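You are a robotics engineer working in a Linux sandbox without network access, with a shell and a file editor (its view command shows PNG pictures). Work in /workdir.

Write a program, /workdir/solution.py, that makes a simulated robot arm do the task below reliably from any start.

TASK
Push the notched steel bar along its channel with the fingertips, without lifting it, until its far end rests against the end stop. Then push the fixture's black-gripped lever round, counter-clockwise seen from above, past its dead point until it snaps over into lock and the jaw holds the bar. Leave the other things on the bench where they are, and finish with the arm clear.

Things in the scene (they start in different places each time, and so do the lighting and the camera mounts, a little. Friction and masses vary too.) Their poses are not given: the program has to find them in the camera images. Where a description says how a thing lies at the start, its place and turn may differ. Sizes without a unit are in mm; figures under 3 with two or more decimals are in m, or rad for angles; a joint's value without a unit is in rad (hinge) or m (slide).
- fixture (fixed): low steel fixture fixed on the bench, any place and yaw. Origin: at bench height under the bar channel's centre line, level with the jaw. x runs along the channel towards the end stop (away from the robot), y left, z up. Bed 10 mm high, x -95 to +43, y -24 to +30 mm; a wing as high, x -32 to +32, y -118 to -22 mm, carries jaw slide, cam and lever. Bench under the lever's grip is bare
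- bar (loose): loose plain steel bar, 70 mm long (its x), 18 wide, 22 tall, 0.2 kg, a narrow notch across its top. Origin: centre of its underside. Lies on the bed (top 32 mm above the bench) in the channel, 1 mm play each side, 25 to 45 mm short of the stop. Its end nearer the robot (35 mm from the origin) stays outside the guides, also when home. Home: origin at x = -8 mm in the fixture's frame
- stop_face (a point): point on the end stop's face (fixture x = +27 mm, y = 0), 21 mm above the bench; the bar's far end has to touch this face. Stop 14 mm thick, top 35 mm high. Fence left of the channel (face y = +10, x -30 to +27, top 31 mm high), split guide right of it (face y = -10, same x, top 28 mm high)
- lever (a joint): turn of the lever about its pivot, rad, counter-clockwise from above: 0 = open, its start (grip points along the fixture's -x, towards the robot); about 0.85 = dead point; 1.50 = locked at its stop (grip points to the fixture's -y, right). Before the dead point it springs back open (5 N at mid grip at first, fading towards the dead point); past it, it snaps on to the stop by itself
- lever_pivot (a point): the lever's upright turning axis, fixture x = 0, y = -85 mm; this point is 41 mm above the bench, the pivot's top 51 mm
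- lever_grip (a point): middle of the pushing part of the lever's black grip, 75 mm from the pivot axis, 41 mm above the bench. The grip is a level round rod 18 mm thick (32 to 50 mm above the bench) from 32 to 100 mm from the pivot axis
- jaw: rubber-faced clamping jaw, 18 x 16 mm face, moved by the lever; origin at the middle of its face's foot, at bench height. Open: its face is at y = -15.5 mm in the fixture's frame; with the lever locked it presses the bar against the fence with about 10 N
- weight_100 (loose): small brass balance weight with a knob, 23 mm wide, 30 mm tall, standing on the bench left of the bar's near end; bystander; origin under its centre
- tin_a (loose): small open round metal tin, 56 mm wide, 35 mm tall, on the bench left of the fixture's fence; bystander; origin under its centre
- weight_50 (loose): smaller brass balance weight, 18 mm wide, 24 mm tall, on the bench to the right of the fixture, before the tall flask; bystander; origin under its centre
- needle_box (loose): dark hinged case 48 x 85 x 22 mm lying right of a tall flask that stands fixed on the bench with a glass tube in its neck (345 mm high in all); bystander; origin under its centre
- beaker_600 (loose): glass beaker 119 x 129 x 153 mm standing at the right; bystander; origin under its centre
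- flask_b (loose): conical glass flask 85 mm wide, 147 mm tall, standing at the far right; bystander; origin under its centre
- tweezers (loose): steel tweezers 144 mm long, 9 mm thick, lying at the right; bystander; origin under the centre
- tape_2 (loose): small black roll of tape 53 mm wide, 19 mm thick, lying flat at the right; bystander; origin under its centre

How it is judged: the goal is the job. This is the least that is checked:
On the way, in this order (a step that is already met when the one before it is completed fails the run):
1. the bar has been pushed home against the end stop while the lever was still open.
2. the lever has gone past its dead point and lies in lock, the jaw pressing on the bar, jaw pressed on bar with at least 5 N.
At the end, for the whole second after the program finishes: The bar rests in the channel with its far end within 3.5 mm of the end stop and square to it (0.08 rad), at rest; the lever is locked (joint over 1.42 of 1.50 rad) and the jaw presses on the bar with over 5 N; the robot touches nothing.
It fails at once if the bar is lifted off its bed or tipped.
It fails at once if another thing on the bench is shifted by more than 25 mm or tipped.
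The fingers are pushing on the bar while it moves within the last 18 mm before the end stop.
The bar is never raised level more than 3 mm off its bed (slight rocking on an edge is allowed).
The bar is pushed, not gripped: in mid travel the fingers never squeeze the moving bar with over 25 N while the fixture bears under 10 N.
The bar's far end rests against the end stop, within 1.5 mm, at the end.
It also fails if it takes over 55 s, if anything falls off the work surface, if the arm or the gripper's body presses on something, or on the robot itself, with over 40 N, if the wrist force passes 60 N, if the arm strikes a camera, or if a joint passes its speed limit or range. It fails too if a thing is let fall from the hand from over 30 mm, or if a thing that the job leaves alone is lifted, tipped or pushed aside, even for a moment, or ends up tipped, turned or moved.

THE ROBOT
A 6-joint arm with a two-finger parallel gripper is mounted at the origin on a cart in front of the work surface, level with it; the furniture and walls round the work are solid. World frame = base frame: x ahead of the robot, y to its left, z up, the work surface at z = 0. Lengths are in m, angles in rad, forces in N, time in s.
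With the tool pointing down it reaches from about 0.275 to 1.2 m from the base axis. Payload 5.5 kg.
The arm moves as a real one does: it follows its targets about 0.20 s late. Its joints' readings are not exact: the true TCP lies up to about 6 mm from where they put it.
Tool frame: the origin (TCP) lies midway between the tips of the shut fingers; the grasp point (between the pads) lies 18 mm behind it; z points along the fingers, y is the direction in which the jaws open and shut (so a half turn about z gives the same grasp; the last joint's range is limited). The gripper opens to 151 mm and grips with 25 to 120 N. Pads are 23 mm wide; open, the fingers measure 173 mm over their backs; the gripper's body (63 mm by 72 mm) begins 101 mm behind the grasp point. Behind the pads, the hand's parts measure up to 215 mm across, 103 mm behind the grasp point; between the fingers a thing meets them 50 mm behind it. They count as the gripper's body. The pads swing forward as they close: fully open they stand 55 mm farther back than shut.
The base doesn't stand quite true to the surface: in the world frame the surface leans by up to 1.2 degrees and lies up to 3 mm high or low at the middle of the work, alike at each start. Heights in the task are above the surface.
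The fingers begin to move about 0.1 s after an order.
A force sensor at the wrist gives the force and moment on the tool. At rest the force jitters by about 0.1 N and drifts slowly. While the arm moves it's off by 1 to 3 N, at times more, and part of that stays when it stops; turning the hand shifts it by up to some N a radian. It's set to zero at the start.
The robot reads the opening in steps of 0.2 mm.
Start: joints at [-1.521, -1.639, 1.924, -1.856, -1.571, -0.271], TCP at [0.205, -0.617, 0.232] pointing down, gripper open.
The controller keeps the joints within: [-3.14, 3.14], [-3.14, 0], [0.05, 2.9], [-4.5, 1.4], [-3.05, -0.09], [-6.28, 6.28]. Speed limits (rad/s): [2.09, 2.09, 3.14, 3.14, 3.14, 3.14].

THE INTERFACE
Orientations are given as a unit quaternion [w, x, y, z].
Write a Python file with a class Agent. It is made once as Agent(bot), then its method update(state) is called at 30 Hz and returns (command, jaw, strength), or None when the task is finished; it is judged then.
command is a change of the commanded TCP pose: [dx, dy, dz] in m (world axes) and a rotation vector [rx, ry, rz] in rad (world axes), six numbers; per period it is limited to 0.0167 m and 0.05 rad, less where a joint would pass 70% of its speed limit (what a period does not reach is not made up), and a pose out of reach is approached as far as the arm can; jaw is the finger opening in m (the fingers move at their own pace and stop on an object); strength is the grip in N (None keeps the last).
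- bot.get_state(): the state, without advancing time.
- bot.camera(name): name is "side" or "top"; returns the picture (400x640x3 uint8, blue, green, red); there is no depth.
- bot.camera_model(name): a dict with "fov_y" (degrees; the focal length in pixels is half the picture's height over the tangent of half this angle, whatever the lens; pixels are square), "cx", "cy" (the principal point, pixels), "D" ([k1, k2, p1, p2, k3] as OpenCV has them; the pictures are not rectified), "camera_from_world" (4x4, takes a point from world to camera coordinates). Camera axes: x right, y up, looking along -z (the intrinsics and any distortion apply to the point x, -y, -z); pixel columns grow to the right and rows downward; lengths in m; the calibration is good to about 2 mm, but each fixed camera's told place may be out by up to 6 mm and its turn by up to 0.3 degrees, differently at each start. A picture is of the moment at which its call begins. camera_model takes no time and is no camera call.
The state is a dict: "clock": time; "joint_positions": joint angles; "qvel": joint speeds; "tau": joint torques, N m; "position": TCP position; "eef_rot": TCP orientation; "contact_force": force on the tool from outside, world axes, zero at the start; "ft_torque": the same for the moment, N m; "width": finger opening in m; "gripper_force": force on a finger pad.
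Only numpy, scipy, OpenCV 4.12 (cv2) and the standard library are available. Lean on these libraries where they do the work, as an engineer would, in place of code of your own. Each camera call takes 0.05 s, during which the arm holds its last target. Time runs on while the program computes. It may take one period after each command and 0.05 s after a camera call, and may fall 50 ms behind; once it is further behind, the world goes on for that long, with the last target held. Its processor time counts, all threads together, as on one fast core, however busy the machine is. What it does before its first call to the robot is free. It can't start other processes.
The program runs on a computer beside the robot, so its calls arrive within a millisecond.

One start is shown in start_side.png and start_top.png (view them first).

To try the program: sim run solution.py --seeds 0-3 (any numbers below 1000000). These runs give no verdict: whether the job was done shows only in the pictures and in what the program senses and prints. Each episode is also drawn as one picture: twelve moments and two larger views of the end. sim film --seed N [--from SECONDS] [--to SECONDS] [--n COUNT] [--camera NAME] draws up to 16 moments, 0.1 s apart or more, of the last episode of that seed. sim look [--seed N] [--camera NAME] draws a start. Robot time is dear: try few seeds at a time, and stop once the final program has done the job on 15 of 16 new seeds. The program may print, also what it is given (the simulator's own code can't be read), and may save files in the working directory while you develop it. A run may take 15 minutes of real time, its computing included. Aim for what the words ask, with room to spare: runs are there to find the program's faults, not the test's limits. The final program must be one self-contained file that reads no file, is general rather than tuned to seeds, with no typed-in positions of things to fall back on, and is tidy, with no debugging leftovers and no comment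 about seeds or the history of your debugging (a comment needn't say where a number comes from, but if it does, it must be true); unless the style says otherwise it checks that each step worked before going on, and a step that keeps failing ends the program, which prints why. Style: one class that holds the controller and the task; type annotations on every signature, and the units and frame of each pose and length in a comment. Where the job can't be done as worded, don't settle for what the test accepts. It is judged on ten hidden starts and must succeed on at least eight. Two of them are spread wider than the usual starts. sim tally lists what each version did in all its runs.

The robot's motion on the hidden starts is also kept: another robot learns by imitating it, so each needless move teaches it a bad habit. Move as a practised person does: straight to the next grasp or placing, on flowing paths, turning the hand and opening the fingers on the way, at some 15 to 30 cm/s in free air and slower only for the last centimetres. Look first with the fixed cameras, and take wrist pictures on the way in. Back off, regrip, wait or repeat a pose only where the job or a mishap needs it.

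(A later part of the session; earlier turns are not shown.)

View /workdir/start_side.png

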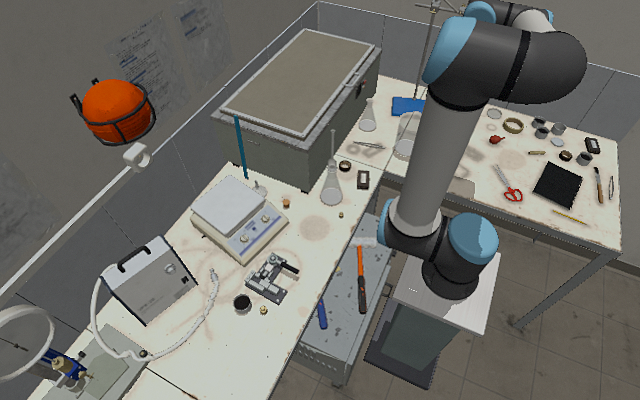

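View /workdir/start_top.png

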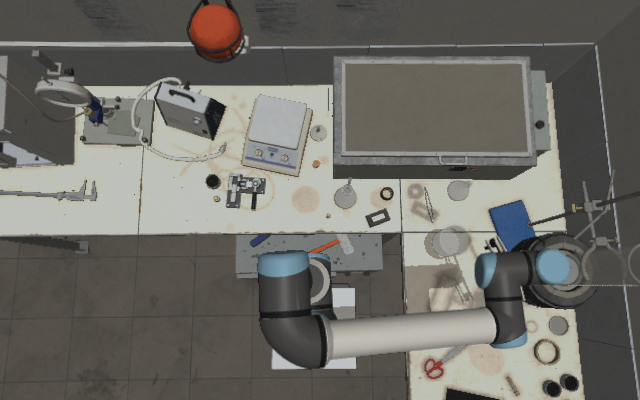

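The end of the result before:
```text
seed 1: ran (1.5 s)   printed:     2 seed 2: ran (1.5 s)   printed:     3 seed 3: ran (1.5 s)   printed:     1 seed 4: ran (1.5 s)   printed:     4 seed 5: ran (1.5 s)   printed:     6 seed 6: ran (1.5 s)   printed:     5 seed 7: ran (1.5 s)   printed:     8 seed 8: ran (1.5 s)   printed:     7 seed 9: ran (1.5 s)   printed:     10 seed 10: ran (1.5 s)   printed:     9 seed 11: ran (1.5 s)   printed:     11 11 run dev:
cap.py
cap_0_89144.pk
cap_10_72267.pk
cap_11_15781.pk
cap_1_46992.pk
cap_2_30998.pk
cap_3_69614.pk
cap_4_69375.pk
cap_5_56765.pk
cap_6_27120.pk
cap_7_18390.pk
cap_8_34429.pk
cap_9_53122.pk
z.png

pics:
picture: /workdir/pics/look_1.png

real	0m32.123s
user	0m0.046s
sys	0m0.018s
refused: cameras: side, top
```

```bash
cd /workdir/dev; mkdir caps; for p in 0:0 2:1 3:2 1:3 4:4 6:5 5:6 8:7 7:8 10:9 9:10 11:11; do mv cap_${p%:*}_*.pk caps/s${p#*:}.pk; done
cat > v.py <<'E'
import pickle,cv2,numpy as np
D=[pickle.load(open(f'caps/s{i}.pk','rb')) for i in range(12)]
def grid(L,n): return np.vstack([np.hstack(L[i:i+n]) for i in range(0,len(L),n)])
cv2.imwrite('t.png',grid([cv2.resize(d['top'][110:270,150:390],None,fx=2,fy=2,interpolation=cv2.INTER_CUBIC) for d in D],4))
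cv2.imwrite('s.png',grid([cv2.resize(d['side'][190:350,170:410],None,fx=2,fy=2,interpolation=cv2.INTER_CUBIC) for d in D],4))
for d in D:
    for n in('side','top'):
        m=d[n+'_m'];print(np.linalg.inv(m['camera_from_world'])[:3,3].round(3),round(m['fov_y'],2),m['D'][0].round(3),np.std(d[n].astype(float)-d[n+'2']).round(2),end=' | ')
    print(d['state']['position'].round(3))
E
python3 v.py
```

View /workdir/dev/t.png

View /workdir/dev/s.png

```text
[0.144 0.655 1.121] 57.89 -0.057 1.59 | [ 0.192 -0.036  1.871] 45.33 0.032 1.41 | [ 0.205 -0.617  0.232]
[0.162 0.66  1.144] 57.89 -0.057 1.55 | [ 0.191 -0.047  1.867] 45.33 0.032 1.46 | [ 0.205 -0.617  0.232]
[0.167 0.655 1.139] 57.89 -0.057 1.52 | [ 0.178 -0.055  1.895] 45.33 0.032 1.44 | [ 0.205 -0.617  0.232]
[0.144 0.653 1.136] 57.89 -0.057 1.68 | [ 0.193 -0.055  1.89 ] 45.33 0.032 1.44 | [ 0.205 -0.617  0.232]
[0.151 0.661 1.145] 57.89 -0.057 1.62 | [ 0.193 -0.049  1.863] 45.33 0.032 1.42 | [ 0.205 -0.617  0.232]
[0.173 0.65  1.13 ] 57.89 -0.057 1.69 | [ 0.168 -0.049  1.893] 45.33 0.032 1.48 | [ 0.205 -0.617  0.232]
[0.147 0.65  1.145] 57.89 -0.057 1.66 | [ 0.176 -0.067  1.894] 45.33 0.032 1.48 | [ 0.205 -0.617  0.232]
[0.146 0.636 1.115] 57.89 -0.057 1.6 | [ 0.193 -0.038  1.863] 45.33 0.032 1.56 | [ 0.205 -0.617  0.232]
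[0.173 0.663 1.138] 57.89 -0.057 1.51 | [ 0.167 -0.042  1.885] 45.33 0.032 1.42 | [ 0.205 -0.617  0.232]
[0.163 0.636 1.128] 57.89 -0.057 1.55 | [ 0.166 -0.053  1.89 ] 45.33 0.032 1.47 | [ 0.205 -0.617  0.232]
[0.159 0.676 1.121] 57.89 -0.057 1.49 | [ 0.181 -0.052  1.897] 45.33 0.032 1.37 | [ 0.205 -0.617  0.232]
[0.149 0.653 1.126] 57.89 -0.057 1.55 | [ 0.169 -0.05   1.864] 45.33 0.032 1.47 | [ 0.205 -0.617  0.232]
```

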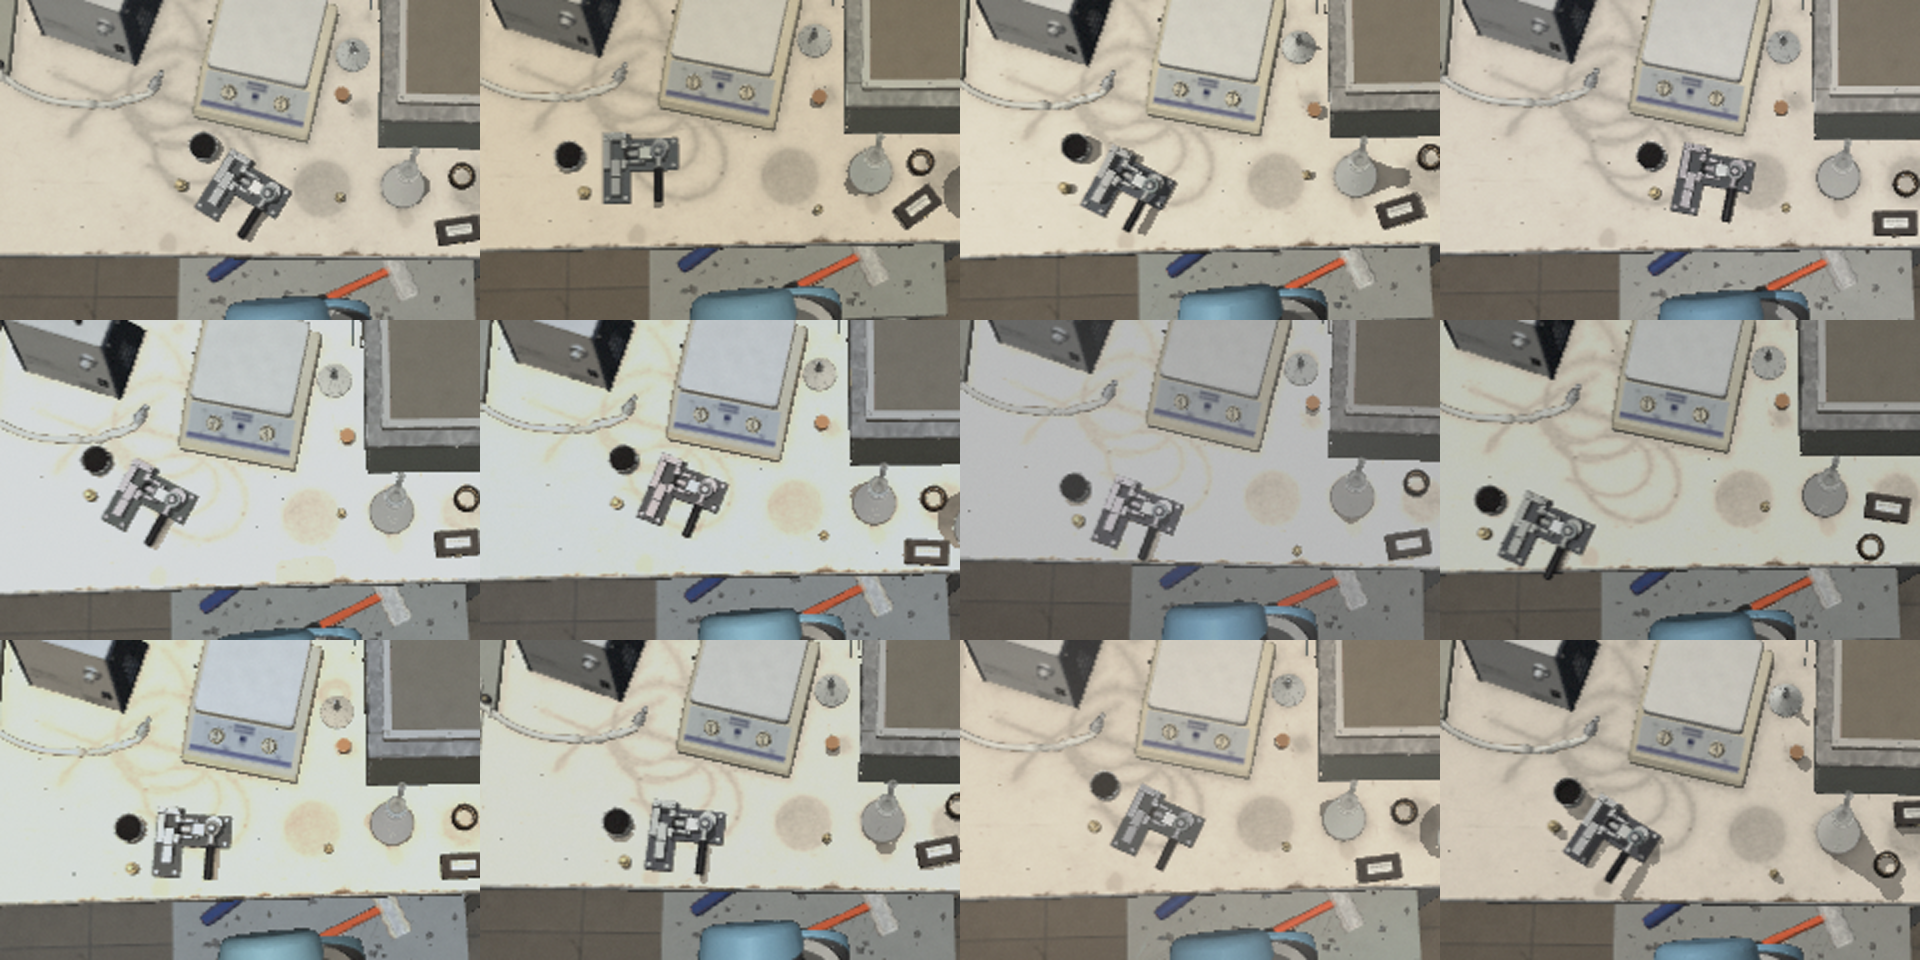

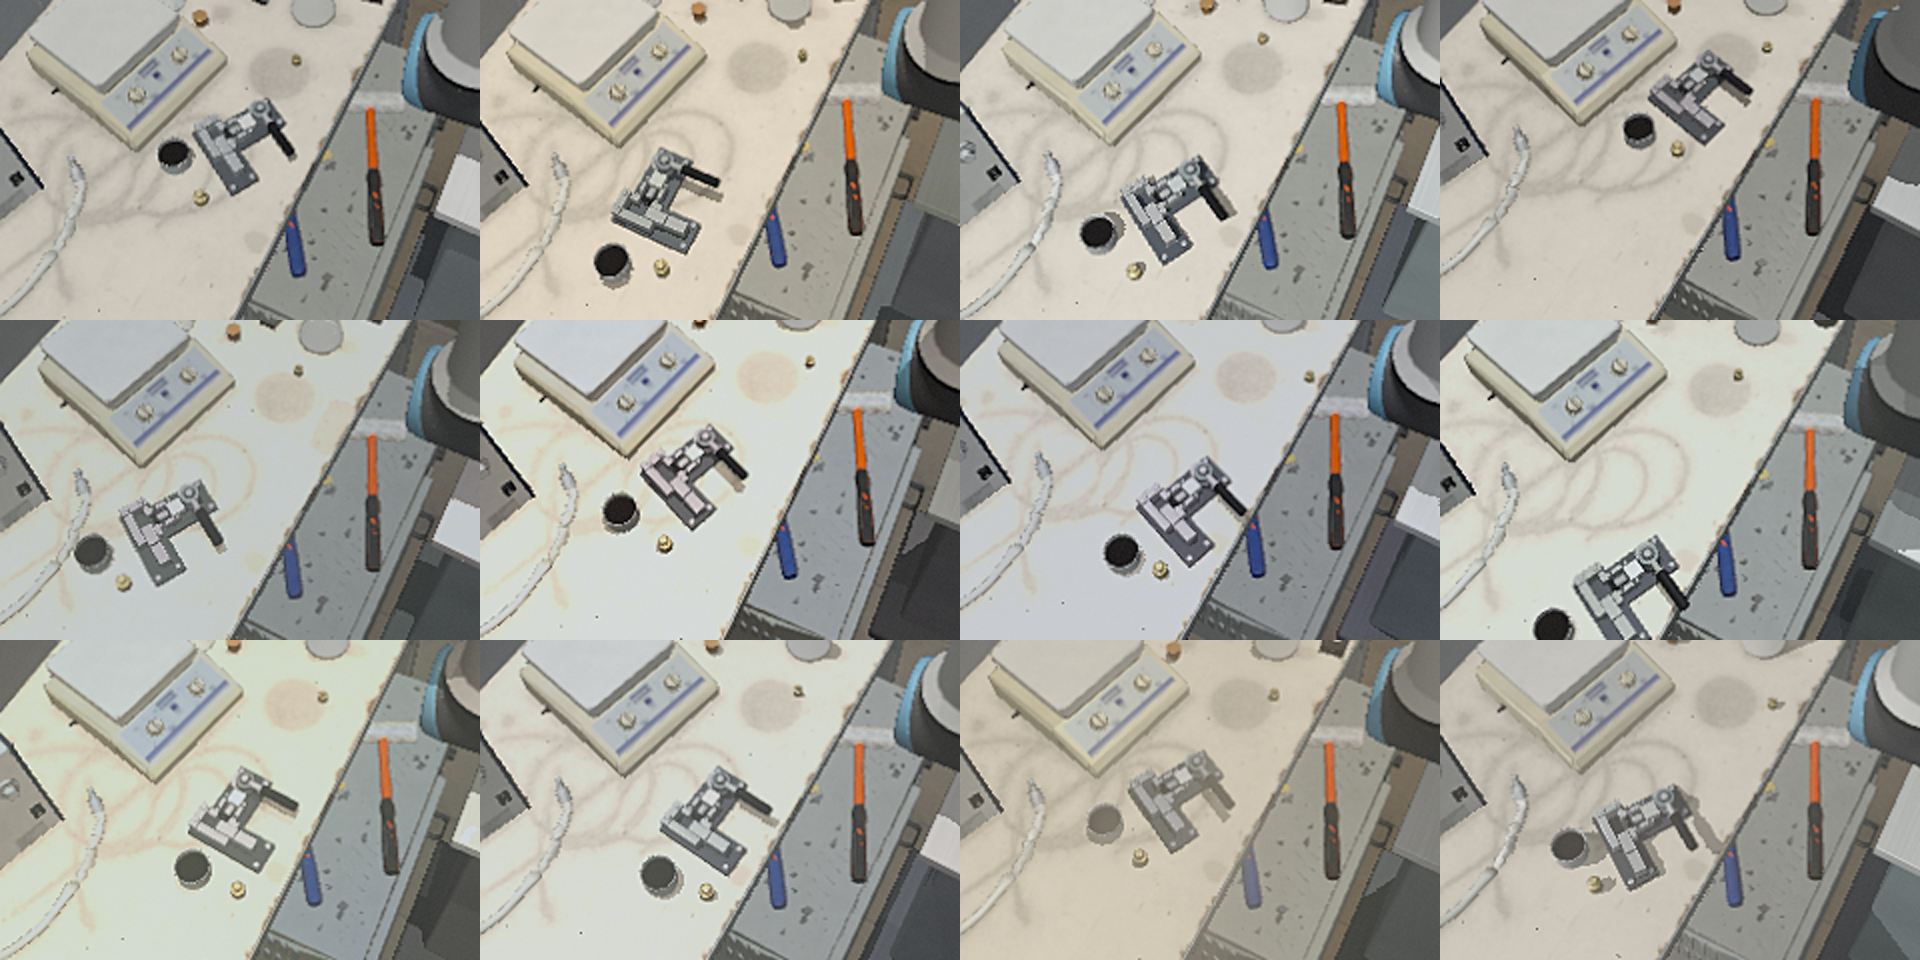

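```bash
cd /workdir/dev; cat > f0.py <<'E'
import pickle,cv2,numpy as np,time
from scipy.optimize import minimize
from scipy.ndimage import map_coordinates
D=[pickle.load(open(f'caps/s{i}.pk','rb')) for i in range(12)]
def grid(L,n): return np.vstack([np.hstack(L[i:i+n]) for i in range(0,len(L),n)])
def proj(m,P):
    T=np.array(m['camera_from_world']);c=P@T[:3,:3].T+T[:3,3]
    x=c[...,0]/-c[...,2];y=c[...,1]/c[...,2];k=1+m['D'][0]*(x*x+y*y);f=200/np.tan(np.radians(m['fov_y'])/2)
    return np.stack([m['cx']+f*x*k,m['cy']+f*y*k],-1)
def W(p,P):
    c,s=np.cos(p[2]),np.sin(p[2]);return P@np.array([[c,s,0],[-s,c,0],[0,0,1]])+[p[0],p[1],0]
boxes=[(-95,43,-24,30,0,10,.3),(-32,32,-118,-22,0,10,.3),(-78,-8,-9,9,10,32,.8),(27,41,-14,22,10,35,.8),(-30,27,10,22,10,31,.8),(-30,-11,-18,-10,10,28,.8),(11,27,-18,-10,10,28,.8),(-12,12,-98,-50,10,35,.8),(-100,-32,-94,-76,32,43,.05)]
def model(step):
    X,Y=np.meshgrid(np.arange(-115,60,step)+.01,np.arange(-135,45,step)+.01);V=np.ones_like(X);Z=0*X
    for b in boxes:
        k=(X>b[0])&(X<b[1])&(Y>b[2])&(Y<b[3]);V[k]=b[6];Z[k]=b[5]
    return np.stack([X,Y,Z],-1).reshape(-1,3)/1e3,V.ravel()
P,V=model(2);P4,V4=model(5)
def ncc(g,m,p,P,V):
    uv=proj(m,W(p,P));a=map_coordinates(g,[uv[:,1],uv[:,0]],order=1);return np.corrcoef(a,V)[0,1]
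if __name__=='__main__':
  out=[]
  for d in D:
    g=cv2.GaussianBlur(d['top'].mean(2),(0,0),1.5)
    best=max(((ncc(g,d['top_m'],(x,y,a),P4,V4),x,y,a) for x in np.arange(.42,.6,.012) for y in np.arange(.15,.45,.012) for a in np.arange(-.7,.2,.15)))
    r={}
    for n in('top','side'):
        g=d[n].mean(2);p=np.array(best[1:])
        for s in (1.5,.5):
            gg=cv2.GaussianBlur(g,(0,0),s)
            o=minimize(lambda p:-ncc(gg,d[n+'_m'],p,P,V),p,method='Nelder-Mead',options=dict(initial_simplex=p+np.vstack([np.zeros(3),np.diag([.005,.005,.05])])));p=o.x
        r[n]=p
    print(r['top'].round(4),((r['side']-r['top'])*1e3).round(1),-o.fun);out.append(r)
  pickle.dump(out,open('p0.pk','wb'))
  L=[]
  for n in('top','side'):
    for z in (.01,.032):
      Y,X=np.meshgrid(np.arange(50,-140,-.25),np.arange(60,-120,-.25));Q=np.stack([X/1e3,Y/1e3,0*X+z],-1)
      A=0
      for d,r in zip(D,out):
        uv=proj(d[n+'_m'],W(r[n],Q)).astype('f4');a=cv2.remap(d[n],uv[...,0],uv[...,1],cv2.INTER_CUBIC).astype(float);lo,hi=np.percentile(a,[2,90]);A=A+(a-lo)/(hi-lo)*230/12
      A=np.clip(A,0,255).astype('u1')
      for t in range(-120,60,20):
        cv2.line(A,(0,(60-t)*4),(12,(60-t)*4),(0,0,255));cv2.putText(A,str(t),(14,(60-t)*4+4),0,.4,(0,0,255))
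        cv2.line(A,((50-t)*4,0),((50-t)*4,12),(0,0,255));cv2.putText(A,str(t),((50-t)*4-8,24),0,.4,(0,0,255))
        for u in range(-120,60,20): cv2.circle(A,((50-t)*4,(60-u)*4),1,(0,0,255))
      L.append(A)
  cv2.imwrite('avg.png',grid(L,2))
E
python3 f0.py
```

View /workdir/dev/avg.png

```text
[ 0.5297  0.2078 -0.5509] [-10.4   5.1   4.7] 0.7672884948021715
[0.5408 0.3788 0.0028] [  3.7 -14.4   2.5] 0.7140686109460046
[ 0.5374  0.353  -0.5163] [-2.   4.1 26.9] 0.7822439733645455
[ 0.5277  0.153  -0.2007] [  3.    0.7 -25.2] 0.7204505565816169
[ 0.5678  0.3714 -0.5188] [ 3.3 -1.1 17.9] 0.8362609506295633
[ 0.56    0.286  -0.3896] [ 0.  -0.4  7.2] 0.7594049528750308
[ 0.4886  0.3278 -0.3263] [ 2.5  2.9 -7.7] 0.6786555325630546
[ 0.4735  0.4447 -0.4147] [-3.6 -1.2 -3.6] 0.6765046933467298
[ 0.5025  0.3098 -0.0875] [ -0.  -11.2 -10.9] 0.697104136959214
[ 0.5021  0.3094 -0.091 ] [-10.4   4.5  -0.9] 0.7484205454575567
[ 0.5351  0.2757 -0.4745] [-2.   2.5  9.4] 0.7918231056713101
[ 0.5155  0.3377 -0.5371] [16.9  0.3 12. ] 0.7302357229386431
```

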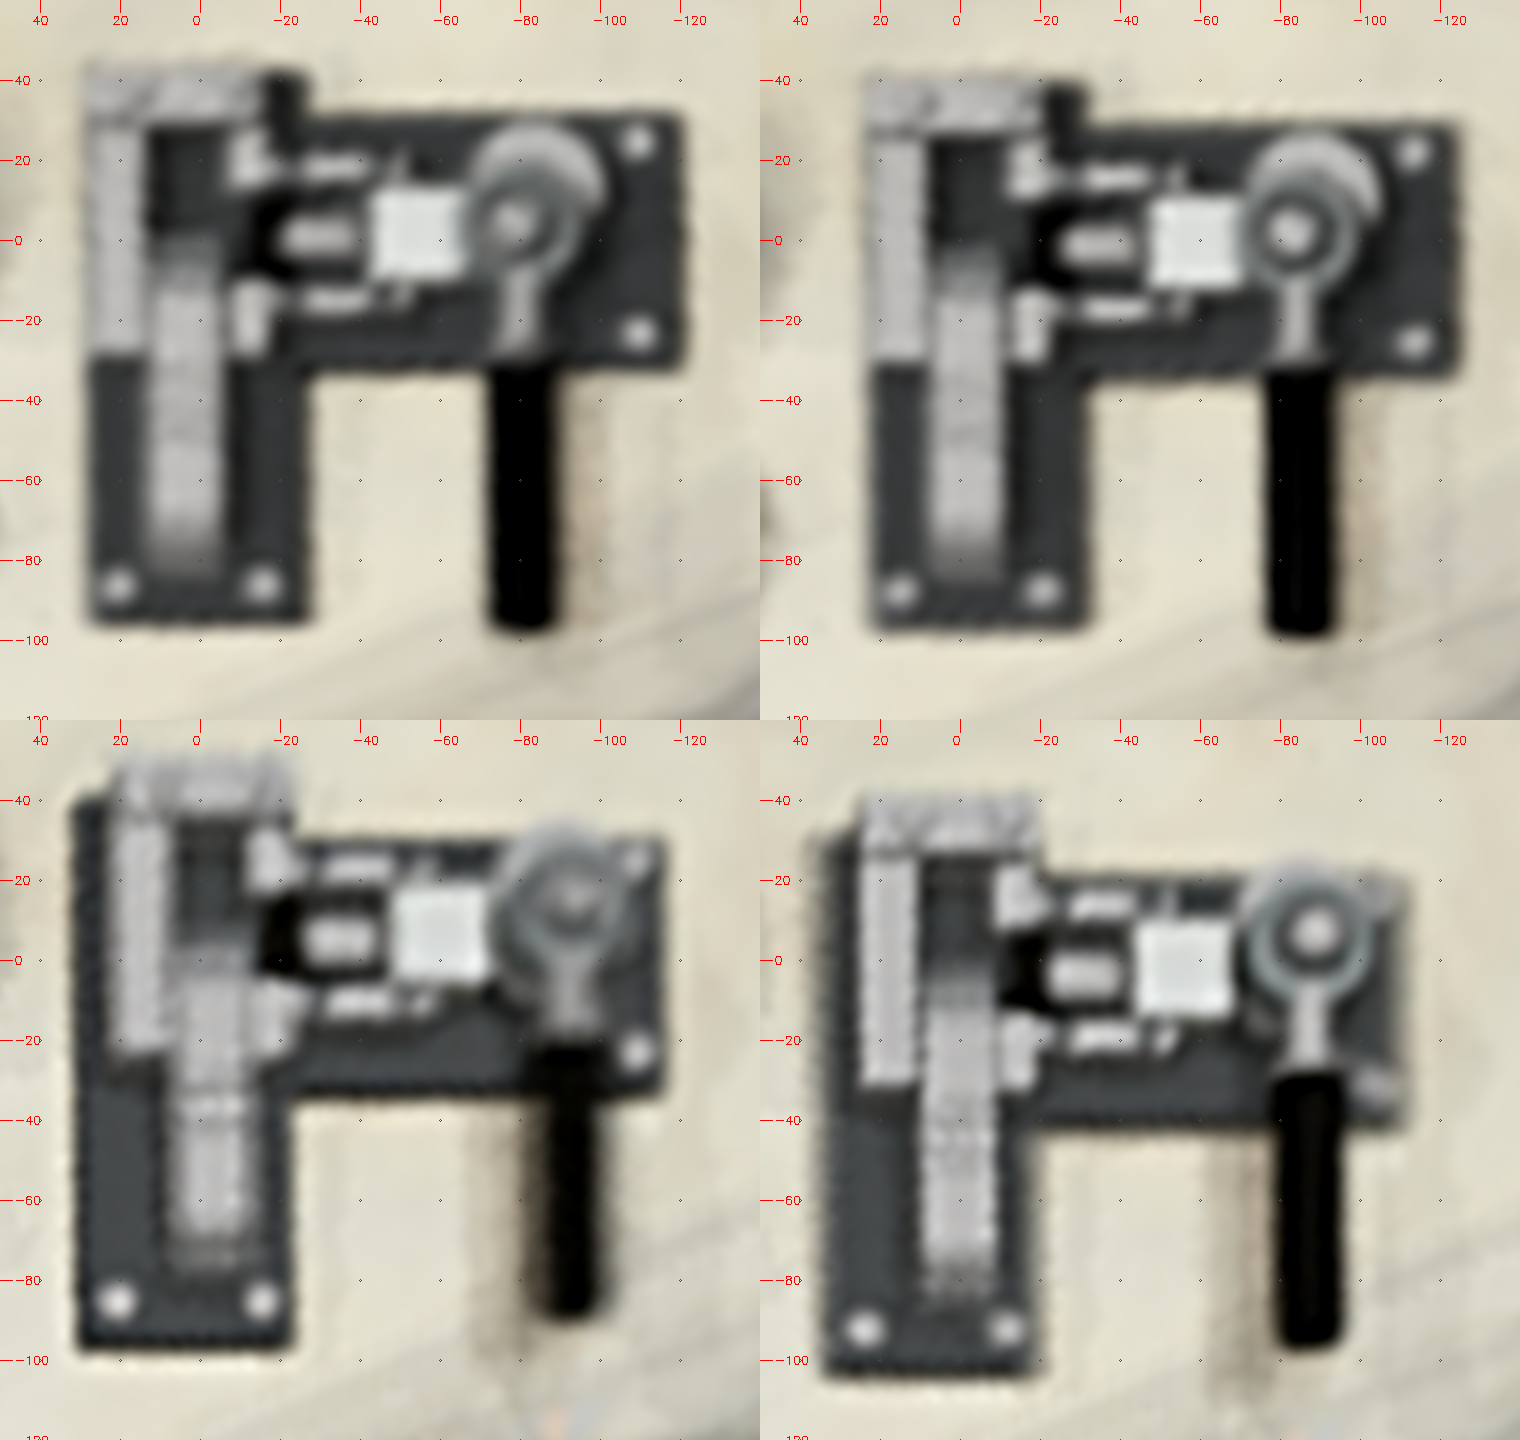

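```bash
cd /workdir/dev; cat > e1.py <<'E'
import numpy as np, cv2, pickle
from scipy.spatial.transform import Rotation as R
class Agent:
    def __init__(self, bot):
        self.bot=bot;s=bot.get_state();self.p=s['position'].copy();self.r=R.from_quat(s['eef_rot'],scalar_first=True)
        self.log=[];self.g=self.run();self.s=s
    def snap(self):
        d={'state':self.bot.get_state()}
        for n in('side','top'): d[n]=self.bot.camera(n); d[n+'_m']=self.bot.camera_model(n)
        self.log.append(d)
    def go(self,p,yaw,T):
        p0=self.p.copy();r1=R.from_euler('z',yaw)*R.from_euler('x',np.pi);rv=(r1*self.r.inv()).as_rotvec();n=int(T*30);u0=0
        for i in range(1,n+1):
            t=i/n;u=t*t*(3-2*t);yield np.r_[(p-p0)*(u-u0),rv*(u-u0)];u0=u
        self.p=np.array(p,float);self.r=r1
        for i in range(12): yield np.zeros(6)
    def run(self):
        self.snap()
        f=np.array([.539,.360,0]);a=.003;f=np.array([.542,.372,0])
        yield from self.go(np.array([.33,-.15,.23]),-.6,2.5);self.snap()
        yield from self.go(np.array([.36,.1,.2]),-.2,1.5);self.snap()
        yield from self.go(np.array([.40,.27,.14]),0,1.5);self.snap()
        yield from self.go(f+[-.11,0,.08],0,1);self.snap()
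        yield from self.go(f+[-.11,0,.045],0,1);self.snap()
        yield from self.go(f+[-.11,0,.08],-np.pi/2,2);self.snap()
        pickle.dump(self.log,open('/workdir/dev/e1.pk','wb'))
    def update(self,s):
        self.s=s;c=next(self.g,None)
        return None if c is None else (c,0.,40)
E
cd ..; sim run dev/e1.py --seeds 1; cd dev; cat > v1.py <<'E'
from f0 import *
L=pickle.load(open('e1.pk','rb'))[1:]
o=[]
for n in('side','top'):
  for d in L:
    uv=proj(d[n+'_m'],d['state']['position']);u,v=uv.round().astype(int)
    im=cv2.copyMakeBorder(d[n],100,100,100,100,0)
    a=cv2.resize(im[v+10:v+130,u+40:u+160],None,fx=5,fy=5,interpolation=cv2.INTER_CUBIC);cv2.circle(a,(302,452),3,(0,0,255));o.append(a)
    print(d['state']['position'].round(4),d['state']['width'],d['state']['contact_force'].round(2),d['state']['joint_positions'].round(3))
cv2.imwrite('a.png',grid(o[:6],3));cv2.imwrite('b.png',grid(o[6:],3))
E
python3 v1.py
```

View /workdir/dev/a.png

View /workdir/dev/b.png

```text
seed 1: ran (13.9 s)
  peaks (forces smoothed over 0.04 s; joint_speed as a share of its limit): {'wrist_N': 0.97, 'joint_speed': 0.37}
seed 1 drawn, picture: /workdir/pics/film_13_1.png
1 run
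[ 0.33   -0.1502  0.23  ] -0.0 [-0.07  0.52  0.1 ] [-0.928 -2.222  2.29  -1.639 -1.571 -0.328]
[0.36   0.0997 0.2   ] -0.0 [0.26 0.52 0.21] [-0.214 -2.188  2.33  -1.713 -1.571 -0.014]
[0.3999 0.2698 0.1401] 0.0 [0.51 1.16 0.07] [ 0.225 -1.896  2.296 -1.97  -1.571  0.225]
[0.4319 0.3717 0.0801] -0.0 [0.53 1.12 0.06] [ 0.4   -1.662  2.239 -2.148 -1.571  0.4  ]
[0.432  0.372  0.0451] -0.0 [0.2  1.16 0.03] [ 0.401 -1.619  2.275 -2.227 -1.571  0.401]
[0.432 0.372 0.08 ] -0.0 [-0.26  0.07  0.18] [ 0.401 -1.661  2.239 -2.148 -1.571  1.97 ]
[ 0.33   -0.1502  0.23  ] -0.0 [-0.07  0.52  0.1 ] [-0.928 -2.222  2.29  -1.639 -1.571 -0.328]
[0.36   0.0997 0.2   ] -0.0 [0.26 0.52 0.21] [-0.214 -2.188  2.33  -1.713 -1.571 -0.014]
[0.3999 0.2698 0.1401] 0.0 [0.51 1.16 0.07] [ 0.225 -1.896  2.296 -1.97  -1.571  0.225]
[0.4319 0.3717 0.0801] -0.0 [0.53 1.12 0.06] [ 0.4   -1.662  2.239 -2.148 -1.571  0.4  ]
[0.432  0.372  0.0451] -0.0 [0.2  1.16 0.03] [ 0.401 -1.619  2.275 -2.227 -1.571  0.401]
[0.432 0.372 0.08 ] -0.0 [-0.26  0.07  0.18] [ 0.401 -1.661  2.239 -2.148 -1.571  1.97 ]
```

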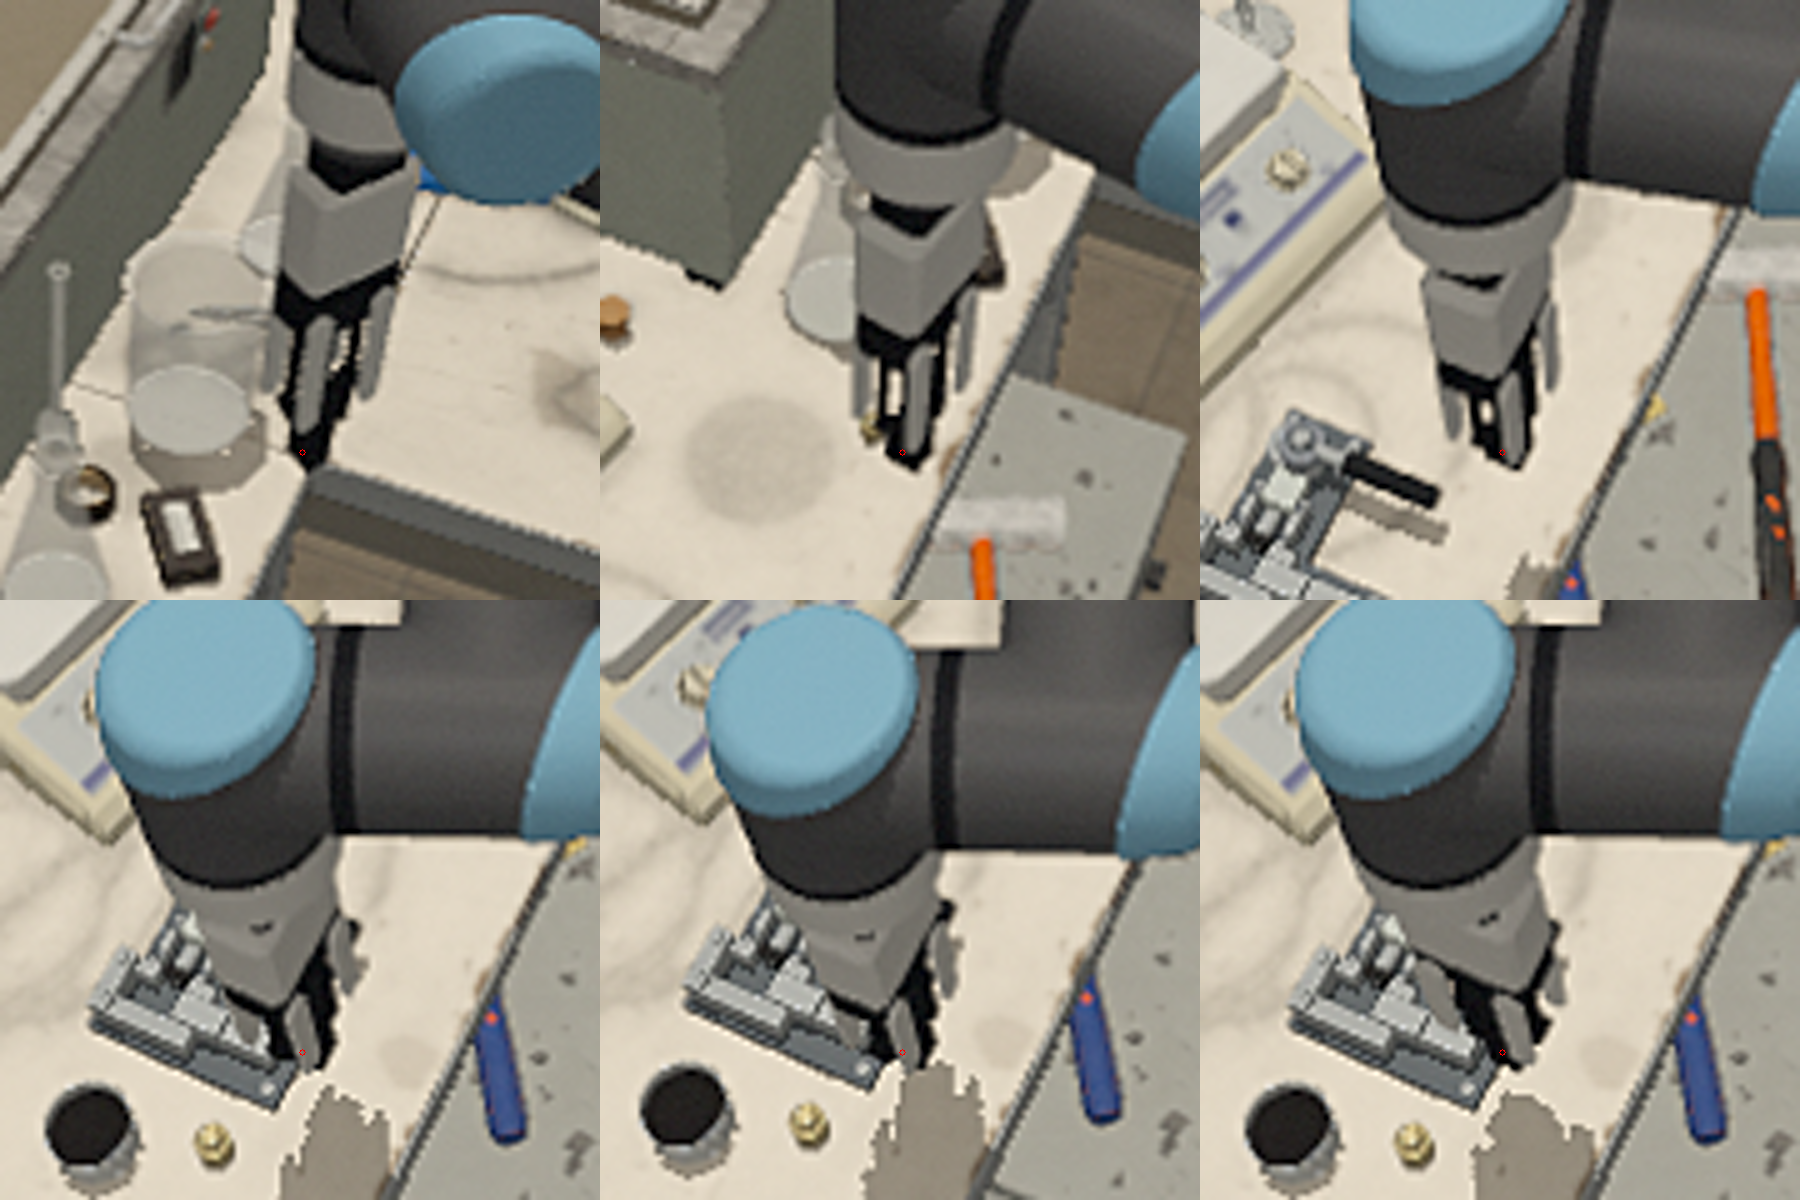

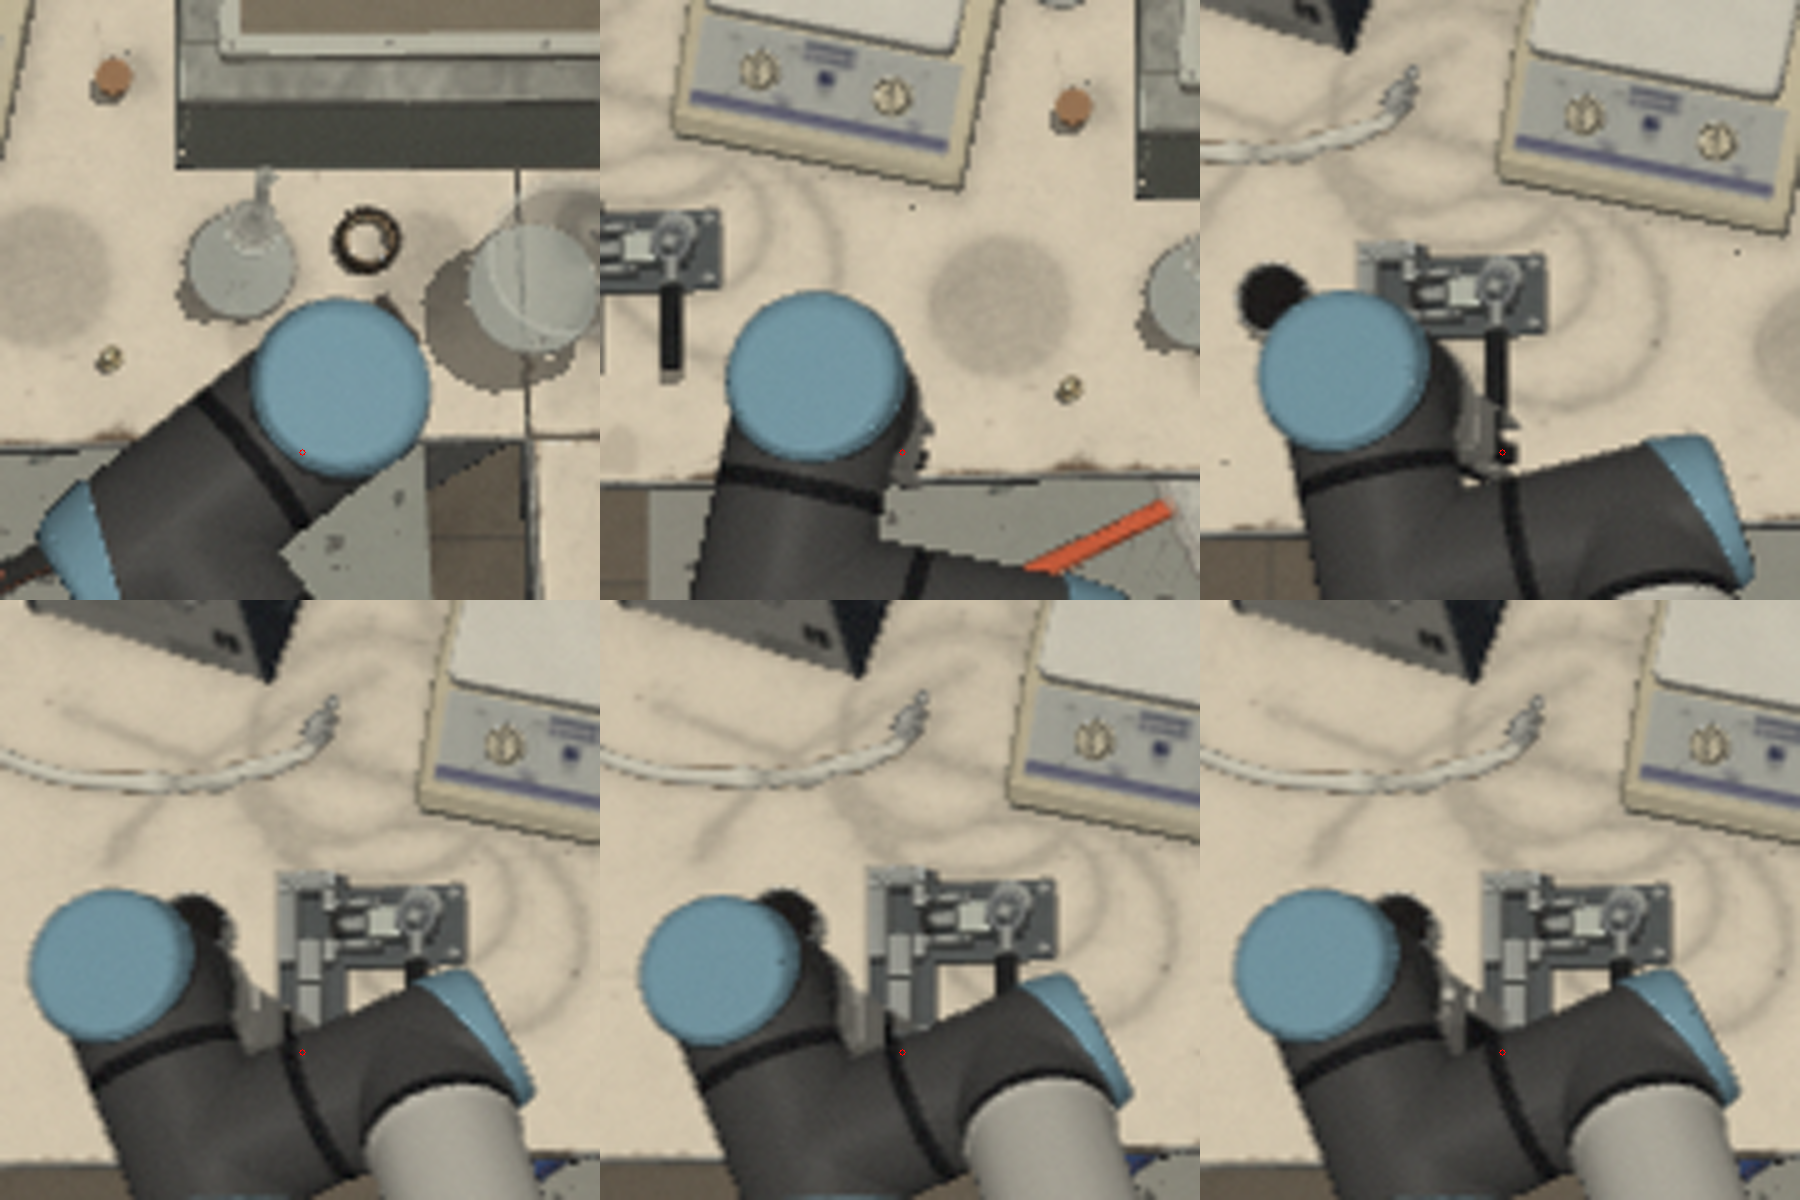

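View /workdir/pics/film_13_1.png

```bash
cd /workdir/dev; python3 - <<'E'
s=open('e1.py').read()
a=s.index("        f=np.array([.539");b=s.index("        pickle.dump")
s=s[:a]+"""        yield from self.go(np.array([.36,-.1,.35]),-.6,2.5)
        yield from self.go(np.array([.45,.3,.5]),0,2)
        p=np.array([.50,.42,.62]);v=np.array([.16,.66,1.14])-p;v/=np.linalg.norm(v)
        z=np.array([.6,.8,0]);z-=v*(z@v);z/=np.linalg.norm(z)
        x=-v if False else v
        M=np.c_[x,np.cross(z,x),z];r=R.from_matrix(M)
        yield from self.go(p,r,3);self.snap()
        yield from self.go(p,r*R.from_euler('z',np.pi/4),1);self.snap()
        yield from self.go(p,r*R.from_euler('z',np.pi/2),1);self.snap()
"""+s[b:].replace('e1.pk','e2.pk')
s=s.replace("r1=R.from_euler('z',yaw)*R.from_euler('x',np.pi)","r1=yaw if isinstance(yaw,R) else R.from_euler('z',yaw)*R.from_euler('x',np.pi)")
s=s.replace("z=np.array([.6,.8,0]);z-=v*(z@v)","z=np.array([.8,.3,-.3]);z-=v*(z@v)")
open('e2.py','w').write(s)
E
cd ..; sim run dev/e2.py --seeds 5; cd dev; cat > v2.py <<'E'
from f0 import *
from scipy.spatial.transform import Rotation as R
L=pickle.load(open('e2.pk','rb'))[1:]
o=[]
for d,ax in zip(L,([0,1,0],[.707,.707,0],[1,0,0])):
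    s=d['state'];r=R.from_quat(s['eef_rot'],scalar_first=True)
    Z,U=np.meshgrid(np.arange(-220,20,.25),np.arange(-75,75,.25),indexing='ij')
    Q=(Z[...,None]*[0,0,1]+U[...,None]*np.array(ax))/1e3
    uv=proj(d['side_m'],Q@r.as_matrix().T+s['position']).astype('f4')
    A=cv2.remap(d['side'],uv[...,0],uv[...,1],cv2.INTER_CUBIC);A=(255*(A/255)**.6).astype('u1')
    for z in range(-220,20,20):
        cv2.putText(A,str(z),(0,(z+220)*4+4),0,.4,(0,0,255))
        for u in range(-60,61,20): cv2.circle(A,((u+75)*4,(z+220)*4),1,(0,0,255))
    o.append(A);print(s['position'],s['joint_positions'])
cv2.imwrite('a.png',grid(o,3))
E
python3 v2.py
```

View /workdir/dev/a.png

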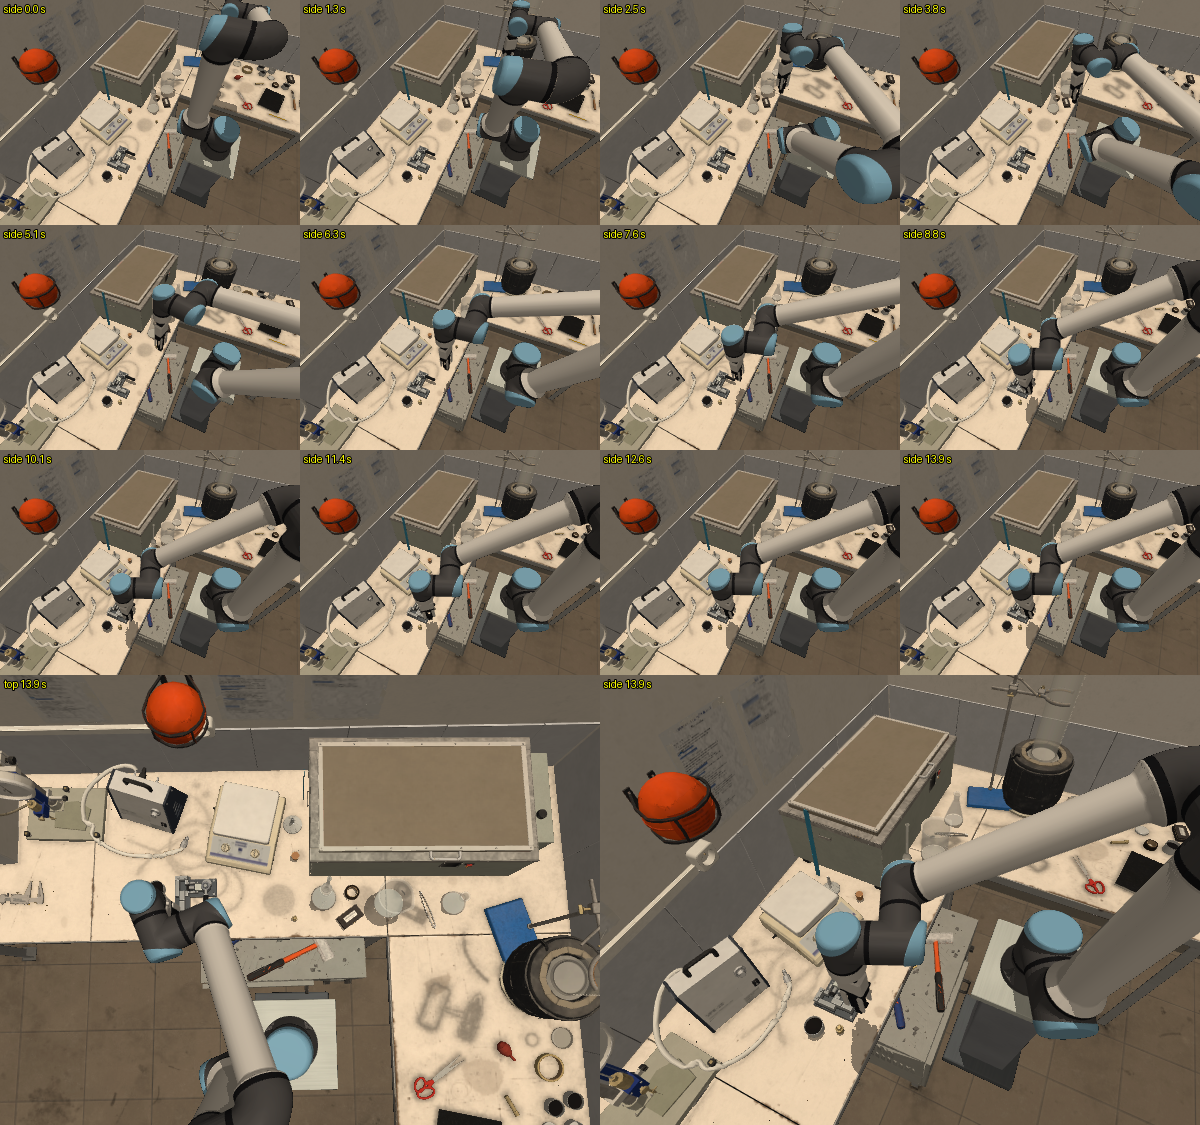

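```text
seed 5: ran (13.2 s)
  peaks (forces smoothed over 0.04 s; joint_speed as a share of its limit): {'wrist_N': 1.0, 'joint_speed': 0.39}
seed 5 drawn, picture: /workdir/pics/film_14_5.png
1 run
[0.50005516 0.41994101 0.61992956] [-0.11536033 -2.02388813  2.56186956 -3.92482613 -0.71937337 -0.47175013]
[0.49999373 0.4200024  0.6200011 ] [-0.11555917 -2.02330767  2.56181467 -3.92629454 -0.71883014  0.31196502]
[0.49998908 0.42000556 0.61999322] [-0.11556386 -2.02330193  2.56182592 -3.92631248 -0.71881226  1.09737654]
```

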